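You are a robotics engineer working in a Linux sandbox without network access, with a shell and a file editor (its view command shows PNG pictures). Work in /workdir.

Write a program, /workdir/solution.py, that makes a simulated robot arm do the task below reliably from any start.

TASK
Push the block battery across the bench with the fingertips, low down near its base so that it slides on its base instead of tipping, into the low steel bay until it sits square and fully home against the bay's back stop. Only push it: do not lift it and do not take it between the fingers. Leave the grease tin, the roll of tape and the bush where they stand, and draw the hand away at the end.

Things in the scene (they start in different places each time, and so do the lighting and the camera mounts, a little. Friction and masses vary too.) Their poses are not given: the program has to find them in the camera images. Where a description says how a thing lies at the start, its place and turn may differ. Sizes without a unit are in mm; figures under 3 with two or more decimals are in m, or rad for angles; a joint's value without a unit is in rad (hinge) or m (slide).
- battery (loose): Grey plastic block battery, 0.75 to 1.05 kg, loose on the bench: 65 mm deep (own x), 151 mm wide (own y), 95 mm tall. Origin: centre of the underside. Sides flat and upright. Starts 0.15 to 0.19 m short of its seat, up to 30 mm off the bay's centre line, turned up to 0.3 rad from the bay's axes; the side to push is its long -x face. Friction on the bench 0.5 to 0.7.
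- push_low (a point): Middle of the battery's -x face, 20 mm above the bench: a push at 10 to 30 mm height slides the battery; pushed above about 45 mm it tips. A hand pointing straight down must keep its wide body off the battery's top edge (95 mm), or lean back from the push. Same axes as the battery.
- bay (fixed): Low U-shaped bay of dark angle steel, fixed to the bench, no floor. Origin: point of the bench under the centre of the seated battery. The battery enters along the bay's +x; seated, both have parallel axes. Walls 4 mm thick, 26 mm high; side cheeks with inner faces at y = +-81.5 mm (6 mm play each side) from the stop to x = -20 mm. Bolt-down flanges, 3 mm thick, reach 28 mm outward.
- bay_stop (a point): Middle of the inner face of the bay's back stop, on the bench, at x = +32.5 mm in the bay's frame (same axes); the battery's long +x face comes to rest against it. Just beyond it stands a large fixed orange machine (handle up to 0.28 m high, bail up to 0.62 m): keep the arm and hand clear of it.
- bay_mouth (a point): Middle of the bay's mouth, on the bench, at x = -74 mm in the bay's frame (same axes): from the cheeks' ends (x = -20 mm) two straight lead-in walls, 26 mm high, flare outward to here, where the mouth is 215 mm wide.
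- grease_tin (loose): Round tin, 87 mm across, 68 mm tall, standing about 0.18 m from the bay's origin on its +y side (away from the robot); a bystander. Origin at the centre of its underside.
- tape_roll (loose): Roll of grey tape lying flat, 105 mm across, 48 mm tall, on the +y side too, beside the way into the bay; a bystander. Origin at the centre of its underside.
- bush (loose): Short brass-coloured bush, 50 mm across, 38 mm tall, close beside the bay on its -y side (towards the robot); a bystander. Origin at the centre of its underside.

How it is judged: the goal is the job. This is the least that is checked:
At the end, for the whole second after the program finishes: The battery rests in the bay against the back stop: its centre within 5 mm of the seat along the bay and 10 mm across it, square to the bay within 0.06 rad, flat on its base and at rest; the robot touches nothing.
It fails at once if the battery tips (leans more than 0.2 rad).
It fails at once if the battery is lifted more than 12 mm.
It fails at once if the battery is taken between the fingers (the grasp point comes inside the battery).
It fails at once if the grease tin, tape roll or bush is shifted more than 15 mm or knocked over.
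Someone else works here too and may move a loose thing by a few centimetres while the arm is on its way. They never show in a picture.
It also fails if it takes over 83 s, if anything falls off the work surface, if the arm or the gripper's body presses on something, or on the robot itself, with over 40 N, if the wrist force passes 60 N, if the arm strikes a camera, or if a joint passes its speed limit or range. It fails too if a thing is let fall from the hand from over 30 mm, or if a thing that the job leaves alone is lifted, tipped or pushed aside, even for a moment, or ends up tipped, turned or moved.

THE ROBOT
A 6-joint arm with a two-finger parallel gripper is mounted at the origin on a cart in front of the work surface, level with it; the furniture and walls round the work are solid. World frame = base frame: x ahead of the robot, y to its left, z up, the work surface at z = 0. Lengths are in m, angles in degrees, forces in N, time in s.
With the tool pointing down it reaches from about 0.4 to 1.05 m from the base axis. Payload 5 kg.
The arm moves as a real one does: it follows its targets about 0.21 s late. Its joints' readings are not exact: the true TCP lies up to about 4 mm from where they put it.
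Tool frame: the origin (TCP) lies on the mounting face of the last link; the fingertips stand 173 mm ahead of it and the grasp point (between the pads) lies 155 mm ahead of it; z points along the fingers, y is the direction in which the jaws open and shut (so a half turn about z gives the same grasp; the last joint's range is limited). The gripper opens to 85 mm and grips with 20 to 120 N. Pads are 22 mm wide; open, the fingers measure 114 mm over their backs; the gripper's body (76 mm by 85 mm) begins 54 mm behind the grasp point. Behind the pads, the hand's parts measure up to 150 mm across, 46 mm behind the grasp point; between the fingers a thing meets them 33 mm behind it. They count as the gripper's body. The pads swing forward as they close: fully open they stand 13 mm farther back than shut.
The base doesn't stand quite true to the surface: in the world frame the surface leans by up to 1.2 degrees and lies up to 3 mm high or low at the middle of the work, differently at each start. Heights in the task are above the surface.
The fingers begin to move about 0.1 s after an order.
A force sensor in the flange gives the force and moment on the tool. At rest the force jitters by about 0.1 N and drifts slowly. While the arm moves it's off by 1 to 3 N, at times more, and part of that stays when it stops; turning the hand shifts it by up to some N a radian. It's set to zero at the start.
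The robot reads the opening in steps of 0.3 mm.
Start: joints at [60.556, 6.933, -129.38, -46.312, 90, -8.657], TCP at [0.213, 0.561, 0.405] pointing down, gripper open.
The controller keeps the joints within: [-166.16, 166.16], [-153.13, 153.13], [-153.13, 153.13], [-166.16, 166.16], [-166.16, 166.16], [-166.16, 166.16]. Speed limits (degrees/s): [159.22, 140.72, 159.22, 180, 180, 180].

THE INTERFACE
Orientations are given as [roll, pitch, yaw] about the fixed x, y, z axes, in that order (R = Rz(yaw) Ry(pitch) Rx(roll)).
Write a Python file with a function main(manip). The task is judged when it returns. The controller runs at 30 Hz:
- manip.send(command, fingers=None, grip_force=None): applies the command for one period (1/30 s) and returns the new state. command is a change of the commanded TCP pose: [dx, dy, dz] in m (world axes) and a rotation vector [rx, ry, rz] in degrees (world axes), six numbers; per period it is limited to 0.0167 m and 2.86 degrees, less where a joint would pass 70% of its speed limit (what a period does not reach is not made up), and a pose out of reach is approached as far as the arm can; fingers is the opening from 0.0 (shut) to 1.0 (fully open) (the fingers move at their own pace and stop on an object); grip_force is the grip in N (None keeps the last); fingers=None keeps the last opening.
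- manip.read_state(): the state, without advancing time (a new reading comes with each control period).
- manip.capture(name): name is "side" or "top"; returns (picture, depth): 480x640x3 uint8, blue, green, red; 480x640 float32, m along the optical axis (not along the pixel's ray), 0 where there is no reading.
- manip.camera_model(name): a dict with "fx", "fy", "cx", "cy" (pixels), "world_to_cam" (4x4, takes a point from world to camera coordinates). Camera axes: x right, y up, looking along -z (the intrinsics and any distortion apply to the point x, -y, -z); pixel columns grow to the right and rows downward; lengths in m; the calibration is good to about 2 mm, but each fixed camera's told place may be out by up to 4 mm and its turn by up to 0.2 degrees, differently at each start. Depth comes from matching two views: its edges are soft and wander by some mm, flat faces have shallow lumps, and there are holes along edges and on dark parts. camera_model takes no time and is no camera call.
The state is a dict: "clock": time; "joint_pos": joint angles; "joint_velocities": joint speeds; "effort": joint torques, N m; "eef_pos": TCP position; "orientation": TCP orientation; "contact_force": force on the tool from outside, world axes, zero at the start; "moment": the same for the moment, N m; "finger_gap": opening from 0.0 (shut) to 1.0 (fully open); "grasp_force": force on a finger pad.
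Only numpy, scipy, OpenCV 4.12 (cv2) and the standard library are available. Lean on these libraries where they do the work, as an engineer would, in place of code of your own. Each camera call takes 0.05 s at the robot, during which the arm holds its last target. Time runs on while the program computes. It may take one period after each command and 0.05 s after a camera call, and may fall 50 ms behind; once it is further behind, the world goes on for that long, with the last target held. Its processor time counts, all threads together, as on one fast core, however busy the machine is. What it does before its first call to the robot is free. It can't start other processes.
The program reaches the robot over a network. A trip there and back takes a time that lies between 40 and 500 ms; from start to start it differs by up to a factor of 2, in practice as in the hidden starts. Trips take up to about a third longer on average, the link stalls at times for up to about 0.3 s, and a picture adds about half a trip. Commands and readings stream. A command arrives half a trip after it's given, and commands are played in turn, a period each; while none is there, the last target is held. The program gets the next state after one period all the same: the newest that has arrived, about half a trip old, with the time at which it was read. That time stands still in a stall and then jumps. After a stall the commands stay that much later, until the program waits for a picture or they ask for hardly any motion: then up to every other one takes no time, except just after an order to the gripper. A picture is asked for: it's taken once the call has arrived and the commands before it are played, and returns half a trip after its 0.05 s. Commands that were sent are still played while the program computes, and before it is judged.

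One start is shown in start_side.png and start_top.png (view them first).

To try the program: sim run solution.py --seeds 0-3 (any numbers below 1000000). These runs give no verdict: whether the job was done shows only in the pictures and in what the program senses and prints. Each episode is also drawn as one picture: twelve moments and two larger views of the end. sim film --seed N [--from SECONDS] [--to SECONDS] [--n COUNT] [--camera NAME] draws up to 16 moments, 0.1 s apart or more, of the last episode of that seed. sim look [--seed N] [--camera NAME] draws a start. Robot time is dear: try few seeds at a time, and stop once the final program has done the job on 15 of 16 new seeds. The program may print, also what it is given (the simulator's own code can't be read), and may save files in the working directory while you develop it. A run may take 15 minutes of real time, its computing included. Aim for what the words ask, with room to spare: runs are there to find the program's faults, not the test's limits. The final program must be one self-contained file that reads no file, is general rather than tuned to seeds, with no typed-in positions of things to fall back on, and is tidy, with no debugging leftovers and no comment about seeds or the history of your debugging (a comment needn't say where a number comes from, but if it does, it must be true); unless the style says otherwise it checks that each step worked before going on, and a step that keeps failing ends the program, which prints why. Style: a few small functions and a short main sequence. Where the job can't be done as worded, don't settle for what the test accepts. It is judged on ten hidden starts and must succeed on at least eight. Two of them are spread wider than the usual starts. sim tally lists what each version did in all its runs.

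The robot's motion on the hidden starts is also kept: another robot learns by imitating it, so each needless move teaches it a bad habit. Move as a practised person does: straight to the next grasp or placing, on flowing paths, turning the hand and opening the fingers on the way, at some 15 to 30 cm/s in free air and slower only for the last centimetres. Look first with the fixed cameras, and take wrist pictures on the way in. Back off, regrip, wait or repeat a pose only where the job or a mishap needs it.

View /workdir/start_side.png

View /workdir/start_top.png

```bash
cd /workdir; ls -la; sim --help; sim run --help; sim look --help; sim film --help; python3 -V; nproc
```

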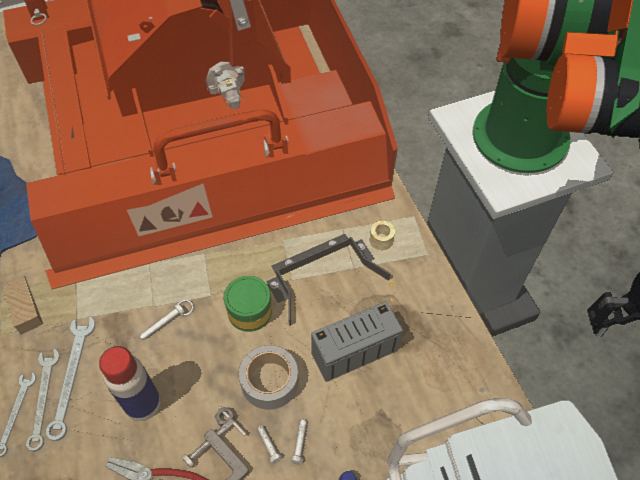

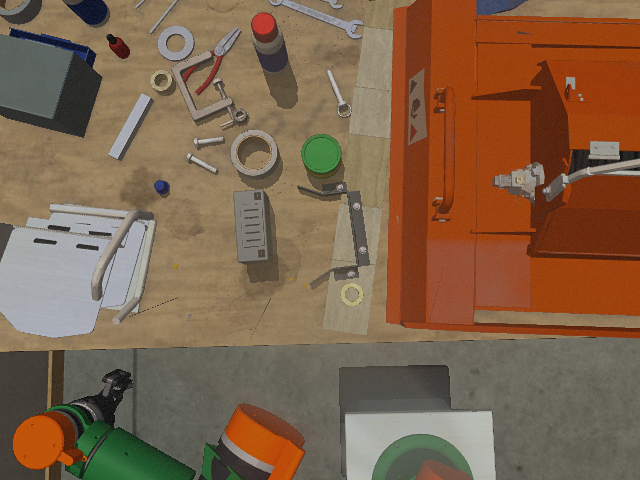

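```text
total 952
drwxr-xr-x  3 agent agent   4096 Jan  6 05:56 .
drwxr-xr-x 23 root  root    4096 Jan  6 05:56 ..
drwxr-xr-x  2 agent agent   4096 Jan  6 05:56 pics
-rw-r--r--  1 agent agent 446341 Jan  1  1970 start_side.png
-rw-r--r--  1 agent agent 513141 Jan  1  1970 start_top.png
usage: sim [-h] {run,look,film,tally} ...

positional arguments:
  {run,look,film,tally}

options:
  -h, --help            show this help message and exit
usage: sim run [-h] [--seeds SEEDS] [--film] program

positional arguments:
  program

options:
  -h, --help     show this help message and exit
  --seeds SEEDS
  --film
usage: sim look [-h] [--seed SEED] [--camera CAMERA]

options:
  -h, --help       show this help message and exit
  --seed SEED
  --camera CAMERA
usage: sim film [-h] [--seed SEED] [--from START] [--to STOP] [--n N]
                [--camera CAMERA]

options:
  -h, --help       show this help message and exit
  --seed SEED
  --from START
  --to STOP
  --n N
  --camera CAMERA
Python 3.13.15
4
```

```bash
cd /workdir; mkdir -p data; cat > grab.py <<'E'
import numpy as np, pickle, time, os
def main(manip):
    d={'state':manip.read_state()}
    for n in ('top','side'):
        d[n]=(manip.capture(n),manip.camera_model(n))
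        print(manip.read_state()['clock'])
    d['top2']=(manip.capture('top'),manip.camera_model('top'))
    k=len(os.listdir('data'))
    pickle.dump(d,open(f'data/{k}_{os.getpid()}.pkl','wb'))
    np.set_printoptions(precision=4,suppress=True)
    print(d['state'],d['top'][1],d['side'][1])
E
sim run grab.py --seeds 0-3; ls data pics
```

```text
seed 0: ran (2.54 s, 0.07 s of it while the program computed)
  peaks (forces smoothed over 0.04 s; joint_speed as a share of its limit): {'wrist_N': 0.03, 'joint_speed': 0.0}
  printed:
    0.3417
    0.7167
    {'clock': 0.0, 'joint_pos': array([  60.5553,    6.9483, -129.4108,  -46.295 ,   90.0002,   -8.659 ]), 'joint_velocities': array([ 0.0489, -0.0327, -0.1051, -0.0219, -0.0806, -0.0014]), 'effort': array([ -0.0528, -53.4264,  31.3324,  -8.3582,  -0.0081,   0.0105]), 'eef_pos': array([0.2129, 0.5608, 0.4042]), 'orientation': array([-179.9901,    0.0633,   69.2143]), 'contact_force': array([0., 0., 0.]), 'moment': array([-0.    , -0.0004,  0.0002]), 'grasp_force': 0.0, 'finger_gap': 1.0016861826697891} {'fx': 606.9064208696188, 'fy': 606.9064208696188, 'cx': 330.4563255656544, 'cy': 223.43472867284595, 'world_to_cam': array([[ 0.0041, -0.9999, -0.0091,  0.1789],
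           [ 0.995 ,  0.0032,  0.0995, -0.5567],
           [-0.0995, -0.0095,  0.995 , -1.3063],
           [ 0.    ,  0.    ,  0.    ,  1.    ]])} {'fx': 675.8807041575482, 'fy': 675.8807041575482, 'cx': 316.7055317724401, 'cy': 252.44465535826637, 'world_to_cam': array([[-0.9225,  0.3859, -0.0012,  0.4351],
           [-0.3303, -0.788 ,  0.5197,  0.2688],
           [ 0.1996,  0.4798,  0.8544, -1.5427],
           [ 0.    ,  0.    ,  0.    ,  1.    ]])}
seed 1: ran (2.59 s)
  peaks (forces smoothed over 0.04 s; joint_speed as a share of its limit): {'wrist_N': 0.03, 'joint_speed': 0.0}
  printed:
    0.3
    0.7083
    {'clock': 0.0, 'joint_pos': array([  60.5565,    6.9487, -129.4123,  -46.3099,   90.0005,   -8.657 ]), 'joint_velocities': array([-0.021 ,  0.0238, -0.0713, -0.0209,  0.1135,  0.0788]), 'effort': array([ -0.7309, -52.2858,  31.8177,  -9.9776,   0.0128,   0.0245]), 'eef_pos': array([0.2128, 0.5608, 0.4042]), 'orientation': array([-179.9918,    0.0504,   69.2135]), 'contact_force': array([0., 0., 0.]), 'moment': array([0.0048, 0.0032, 0.0018]), 'grasp_force': 0.0, 'finger_gap': 1.0016861826697891} {'fx': 606.9064208696188, 'fy': 606.9064208696188, 'cx': 330.4563255656544, 'cy': 223.43472867284595, 'world_to_cam': array([[-0.0192, -0.9998,  0.0079,  0.1712],
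           [ 0.9981, -0.0187,  0.0588, -0.5228],
           [-0.0586,  0.009 ,  0.9982, -1.3257],
           [ 0.    ,  0.    ,  0.    ,  1.    ]])} {'fx': 675.8807041575482, 'fy': 675.8807041575482, 'cx': 316.7055317724401, 'cy': 252.44465535826637, 'world_to_cam': array([[-0.9164,  0.4002,  0.0102,  0.4313],
           [-0.3338, -0.7778,  0.5326,  0.2717],
           [ 0.2211,  0.4846,  0.8463, -1.5785],
           [ 0.    ,  0.    ,  0.    ,  1.    ]])}
seed 2: ran (2.48 s)
  peaks (forces smoothed over 0.04 s; joint_speed as a share of its limit): {'wrist_N': 0.03, 'joint_speed': 0.0}
  printed:
    0.275
    0.6667
    {'clock': 0.0, 'joint_pos': array([  60.557 ,    6.9491, -129.4112,  -46.3092,   89.9996,   -8.6564]), 'joint_velocities': array([-0.0287, -0.0458,  0.0634, -0.0139,  0.0682, -0.0809]), 'effort': array([  0.1058, -53.7453,  31.2223,  -9.9593,  -0.0038,  -0.019 ]), 'eef_pos': array([0.2128, 0.5608, 0.4042]), 'orientation': array([-179.9927,    0.0506,   69.2134]), 'contact_force': array([0., 0., 0.]), 'moment': array([-0.0001,  0.0007,  0.0005]), 'grasp_force': 0.0, 'finger_gap': 1.0016861826697891} {'fx': 606.9064208696188, 'fy': 606.9064208696188, 'cx': 330.4563255656544, 'cy': 223.43472867284595, 'world_to_cam': array([[-0.029 , -0.9994, -0.0191,  0.1841],
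           [ 0.9946, -0.0307,  0.0987, -0.5339],
           [-0.0992, -0.0161,  0.9949, -1.327 ],
           [ 0.    ,  0.    ,  0.    ,  1.    ]])} {'fx': 675.8807041575482, 'fy': 675.8807041575482, 'cx': 316.7055317724401, 'cy': 252.44465535826637, 'world_to_cam': array([[-0.9134,  0.4071, -0.009 ,  0.4382],
           [-0.3571, -0.7903,  0.4978,  0.312 ],
           [ 0.1955,  0.4579,  0.8672, -1.5537],
           [ 0.    ,  0.    ,  0.    ,  1.    ]])}
seed 3: ran (2.62 s)
  peaks (forces smoothed over 0.04 s; joint_speed as a share of its limit): {'wrist_N': 0.04, 'joint_speed': 0.0}
  printed:
    0.3167
    0.7417
    {'clock': 0.0, 'joint_pos': array([  60.5558,    6.949 , -129.3798,  -46.3097,   90.0014,   -8.6574]), 'joint_velocities': array([-0.058 ,  0.0544,  0.0234,  0.0332, -0.0198, -0.0643]), 'effort': array([  0.8456, -53.865 ,  39.    ,  -9.9169,   0.0271,  -0.0038]), 'eef_pos': array([0.213 , 0.5609, 0.4045]), 'orientation': array([-179.9958,    0.0187,   69.2132]), 'contact_force': array([0., 0., 0.]), 'moment': array([-0.0037,  0.0006,  0.0029]), 'grasp_force': 0.0, 'finger_gap': 1.0016861826697891} {'fx': 606.9064208696188, 'fy': 606.9064208696188, 'cx': 330.4563255656544, 'cy': 223.43472867284595, 'world_to_cam': array([[-0.0124, -0.9999, -0.0107,  0.1764],
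           [ 0.9946, -0.0134,  0.1025, -0.5338],
           [-0.1026, -0.0094,  0.9947, -1.3184],
           [ 0.    ,  0.    ,  0.    ,  1.    ]])} {'fx': 675.8807041575482, 'fy': 675.8807041575482, 'cx': 316.7055317724401, 'cy': 252.44465535826637, 'world_to_cam': array([[-0.9354,  0.3535, -0.0041,  0.4508],
           [-0.3095, -0.8133,  0.4927,  0.2927],
           [ 0.1709,  0.4621,  0.8702, -1.5304],
           [ 0.    ,  0.    ,  0.    ,  1.    ]])}
4 run
data:
0_909.pkl
1_912.pkl
2_913.pkl
3_911.pkl

pics:
```

```bash
cd /workdir; cat > view.py <<'E'
import numpy as np, pickle, cv2, glob, sys
def cloud(depth,m):
    v,u=np.indices(depth.shape)
    p=np.stack([(u-m['cx'])/m['fx']*depth,-(v-m['cy'])/m['fy']*depth,-depth],-1)
    T=np.linalg.inv(m['world_to_cam'])
    return p@T[:3,:3].T+T[:3,3]
rows=[]
for f in sorted(glob.glob('data/*.pkl'))[:4]:
    d=pickle.load(open(f,'rb'));row=[]
    for n,(x,y) in (('top',(200,110)),('side',(205,200))):
        (im,dep),m=d[n];P=cloud(dep,m)
        h=cv2.applyColorMap(np.clip((P[...,2]+.02)/.13*255,0,255).astype('u1'),cv2.COLORMAP_TURBO);h[dep==0]=0
        for a in (im,h): row.append(cv2.resize(a[y:y+220,x:x+220],None,fx=2,fy=2,interpolation=cv2.INTER_NEAREST))
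        if n=='top': print([P[v,u].round(3) for u,v in ((250,225),(350,230),(150,250),(200,330),(60,270),(130,220))])
    rows.append(np.hstack(row))
cv2.imwrite('v.png',np.vstack(rows))
E
python3 view.py; ls run* pics 2>/dev/null; ls
```

View /workdir/v.png

```text
[array([0.555, 0.362, 0.002]), array([0.544, 0.137, 0.004]), array([0.497, 0.584, 0.007]), array([0.322, 0.468, 0.006]), array([0.448, 0.686, 0.22 ]), array([0.556, 0.603, 0.088])]
[array([0.532, 0.344, 0.056]), array([ 0.524,  0.126, -0.01 ]), array([ 0.485,  0.582, -0.008]), array([ 0.303,  0.468, -0.02 ]), array([0.435, 0.686, 0.209]), array([0.544, 0.598, 0.081])]
[array([0.538, 0.344, 0.058]), array([0.525, 0.125, 0.002]), array([0.405, 0.146, 1.377]), array([0.405, 0.146, 1.377]), array([0.446, 0.687, 0.218]), array([0.553, 0.596, 0.092])]
[array([0.521, 0.329, 0.093]), array([0.511, 0.118, 0.004]), array([0.475, 0.562, 0.003]), array([0.447, 0.173, 1.353]), array([0.437, 0.668, 0.216]), array([0.54 , 0.594, 0.041])]
pics:
data
grab.py
pics
start_side.png
start_top.png
v.png
view.py
```

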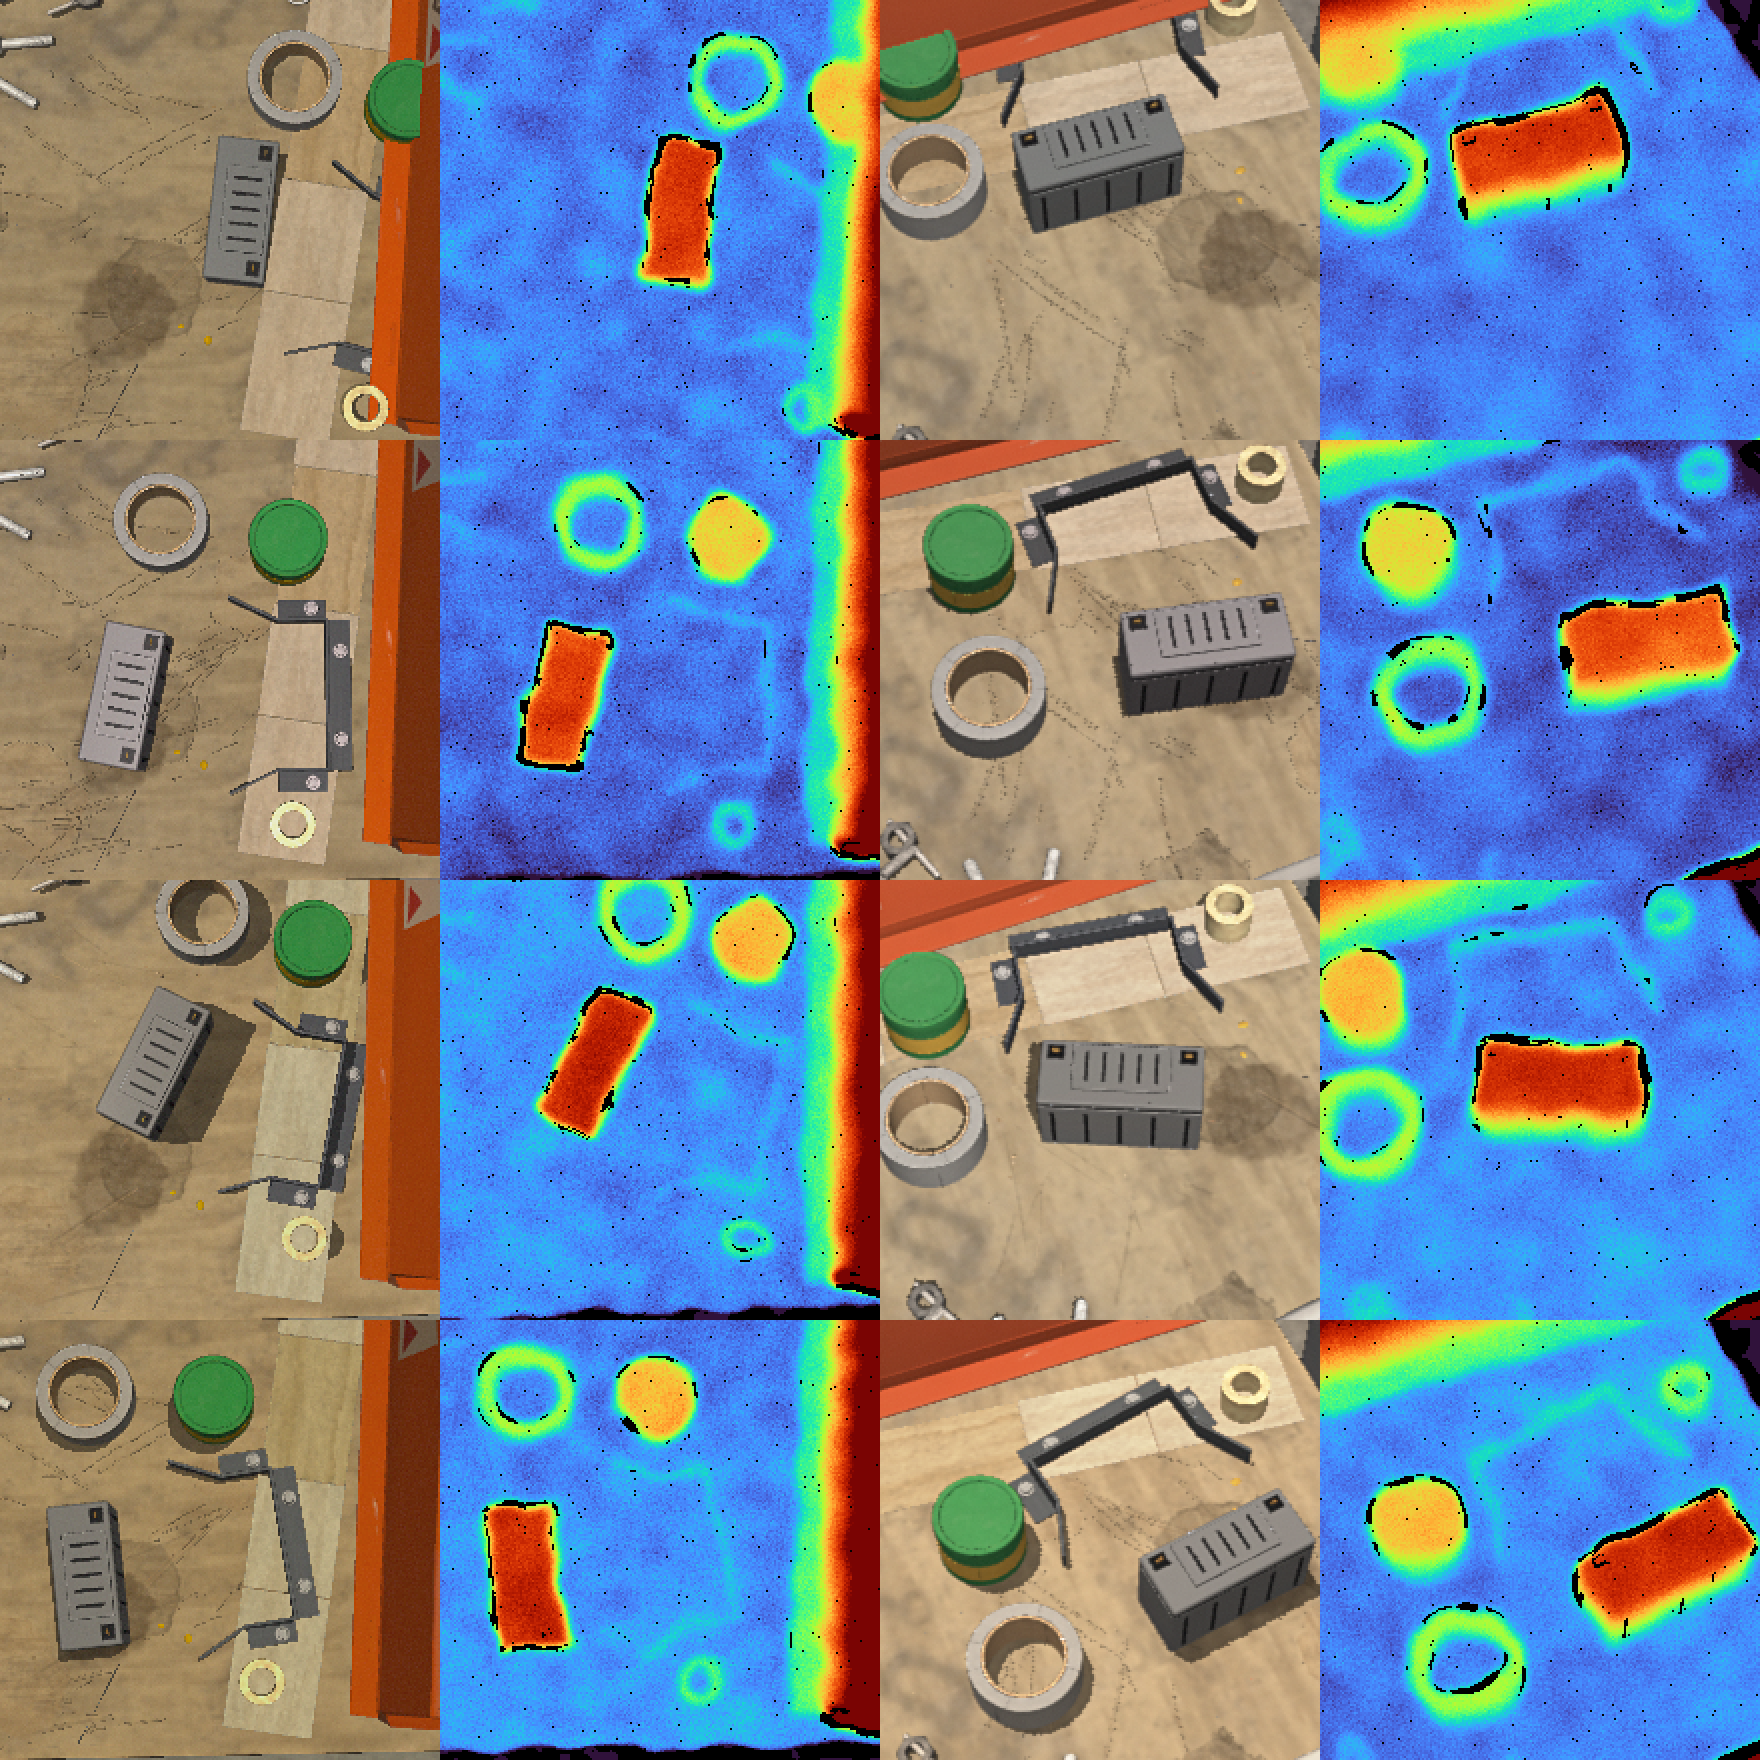

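```bash
cd /workdir; sim look --seed 0; sim look --seed 0 --camera nope; ls -la pics
```

```text
picture: /workdir/pics/look_1.png
total 452
drwxr-xr-x 2 agent agent   4096 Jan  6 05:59 .
drwxr-xr-x 4 agent agent   4096 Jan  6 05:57 ..
-rw-r--r-- 1 agent agent 454150 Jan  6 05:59 look_1.png
refused: cameras: side, top
```

```bash
cd /workdir; for s in $(seq 4 22); do sim look --seed $s --camera top; done | tail -1; python3 -c "
import cv2,numpy as np
ims=[cv2.imread(f'pics/look_{i}.png') for i in range(1,21)]
print([i.shape for i in ims][:3])
ims=[i[60:380,90:450] for i in ims]
cv2.imwrite('v.png',np.vstack([np.hstack(ims[k:k+5]) for k in range(0,20,5)]))"
```

View /workdir/v.png

```text
picture: /workdir/pics/look_21.png
[ WARN:0@0.035] global loadsave.cpp:275 findDecoder imread_('pics/look_2.png'): can't open/read file: check file path/integrity
Traceback (most recent call last):
  File "<string>", line 4, in <module>
    print([i.shape for i in ims][:3])
           ^^^^^^^
AttributeError: 'NoneType' object has no attribute 'shape'
```

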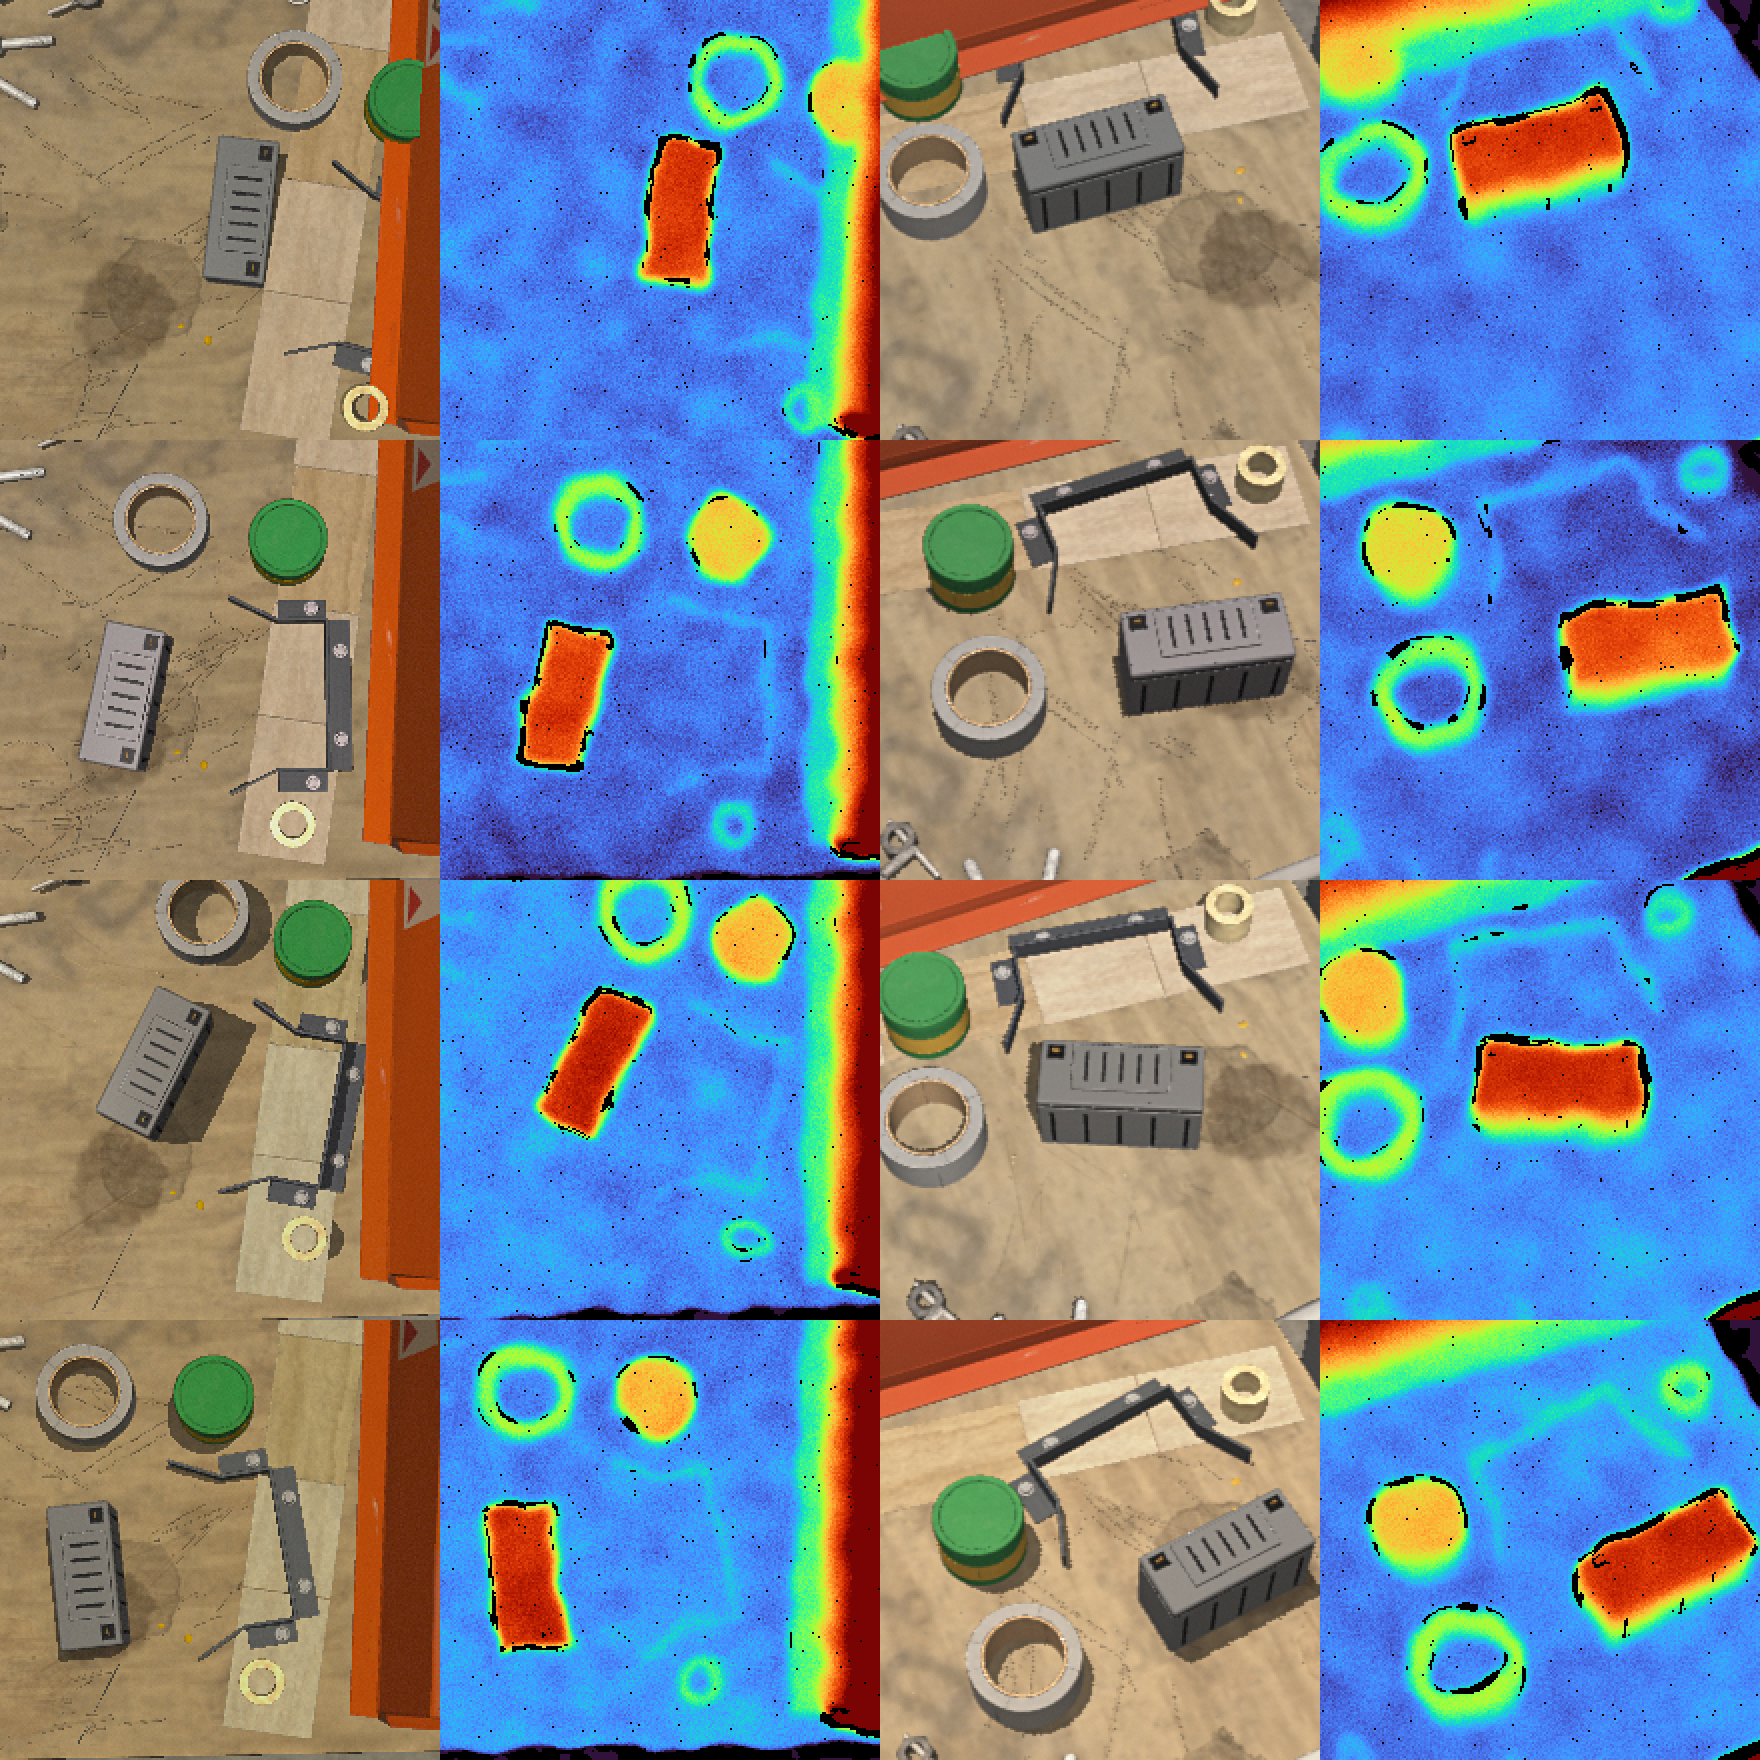

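```bash
cd /workdir; sim look --seed 0 --camera top; python3 -c "
import cv2,numpy as np
ims=[cv2.imread(f'pics/look_{i}.png') for i in [22]+list(range(3,22))]
print([i.shape for i in ims][:3])
ims=[i[60:380,90:450] for i in ims]
cv2.imwrite('v.png',np.vstack([np.hstack(ims[k:k+5]) for k in range(0,20,5)]))"
```

View /workdir/v.png

```text
picture: /workdir/pics/look_22.png
[(480, 640, 3), (480, 640, 3), (480, 640, 3)]
```

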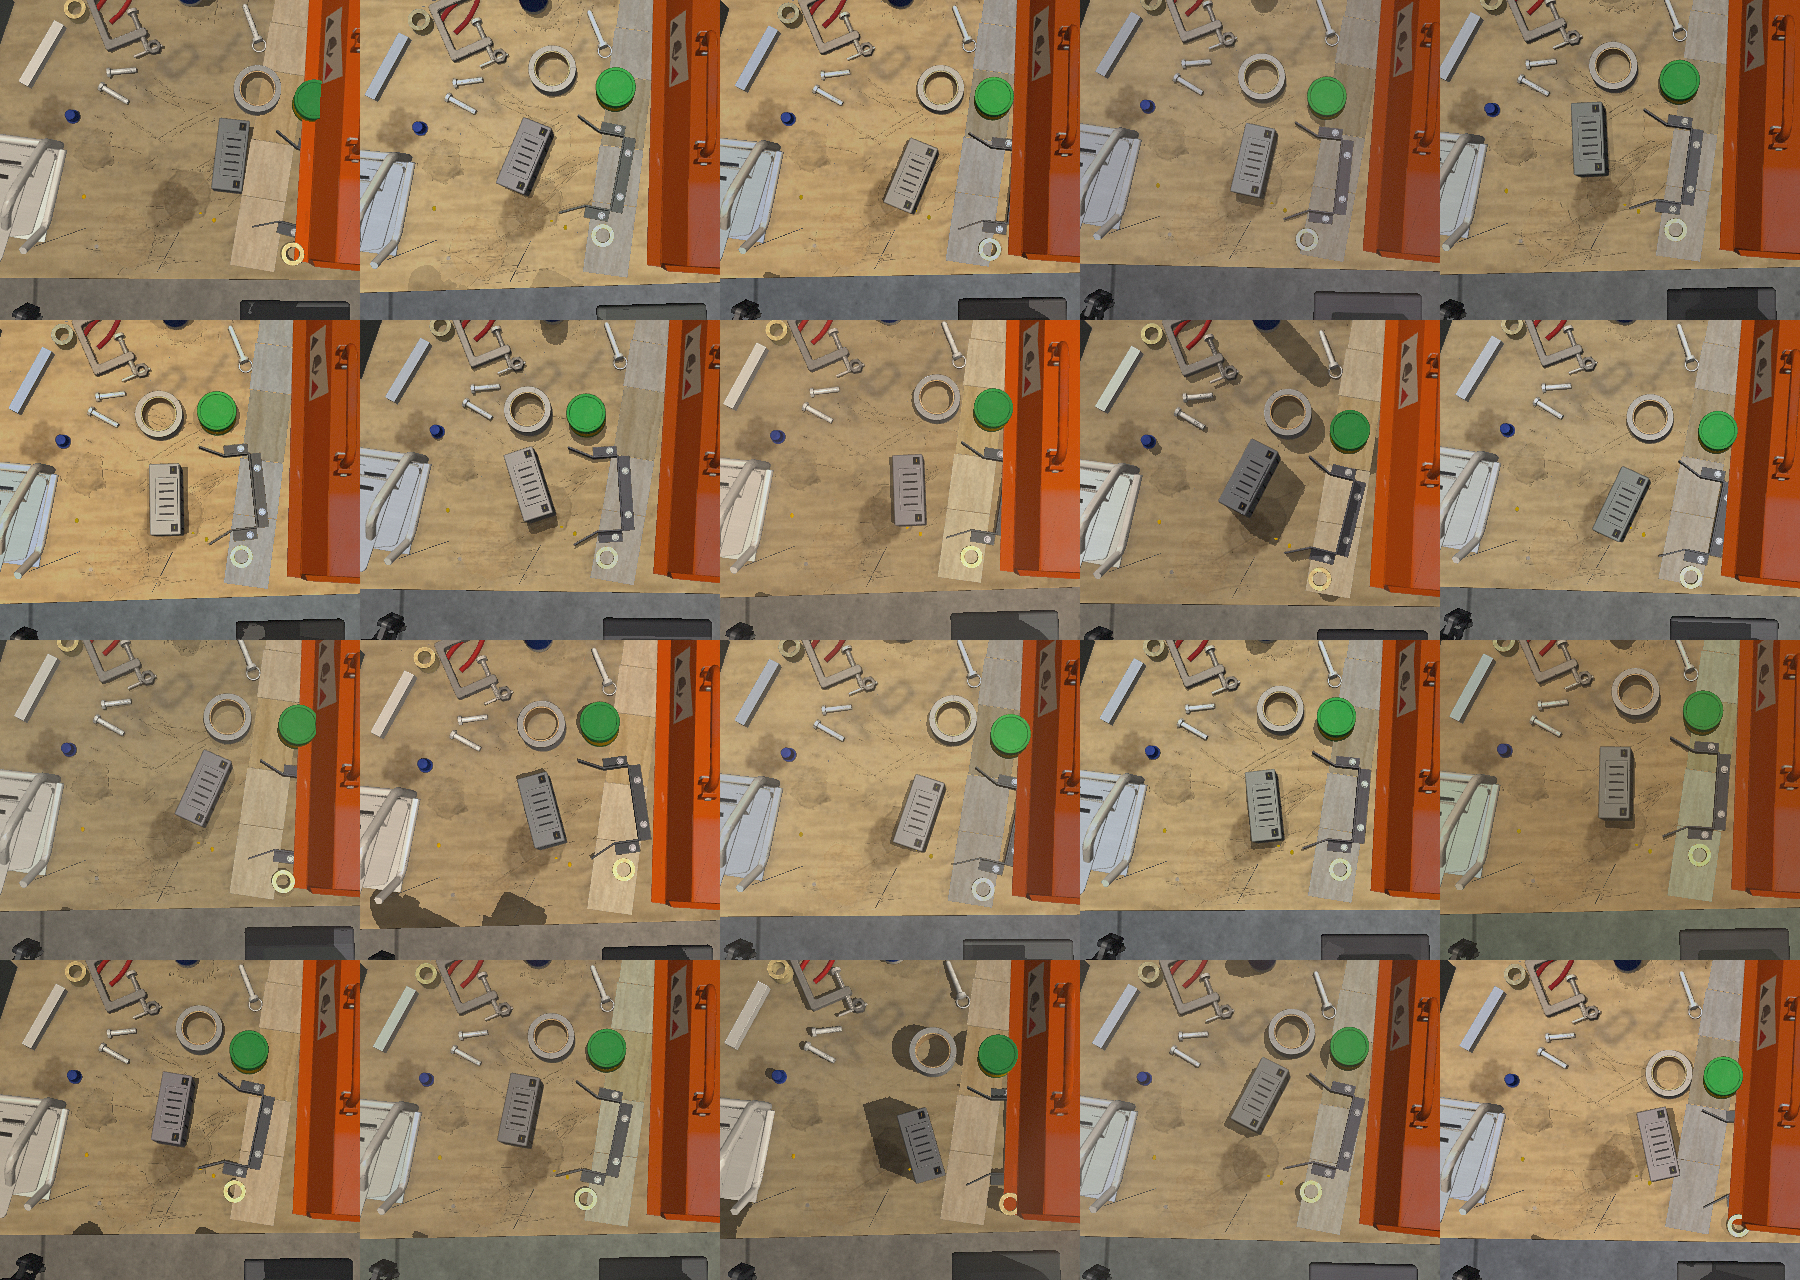

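```bash
cd /workdir; sed -i '/print(d\[/d;/top2/d' grab.py; for s in 5 6 10 11 13 15 20 22; do sim run grab.py --seeds $s >/dev/null; done; ls data; cat > view2.py <<'E'
import numpy as np, pickle, cv2, glob
fs=sorted(glob.glob('data/*.pkl'),key=lambda f:int(f[5:].split('_')[0]))
t=[]
for f in [fs[i] for i in (1,4,5,7,8,10,11,3)]:
    d=pickle.load(open(f,'rb'))
    t.append(np.hstack([cv2.resize(d['top'][0][0][170:320,290:410],None,fx=3,fy=3,interpolation=cv2.INTER_CUBIC),cv2.resize(d['side'][0][0][185:335,225:415],None,fx=3,fy=3,interpolation=cv2.INTER_CUBIC)]))
cv2.imwrite('v.png',np.vstack([np.hstack(t[k:k+2]) for k in range(0,8,2)]))
E
python3 view2.py
```

View /workdir/v.png

```text
0_909.pkl
10_1321.pkl
11_1333.pkl
1_912.pkl
2_913.pkl
3_911.pkl
4_1249.pkl
5_1261.pkl
6_1273.pkl
7_1285.pkl
8_1297.pkl
9_1309.pkl
```

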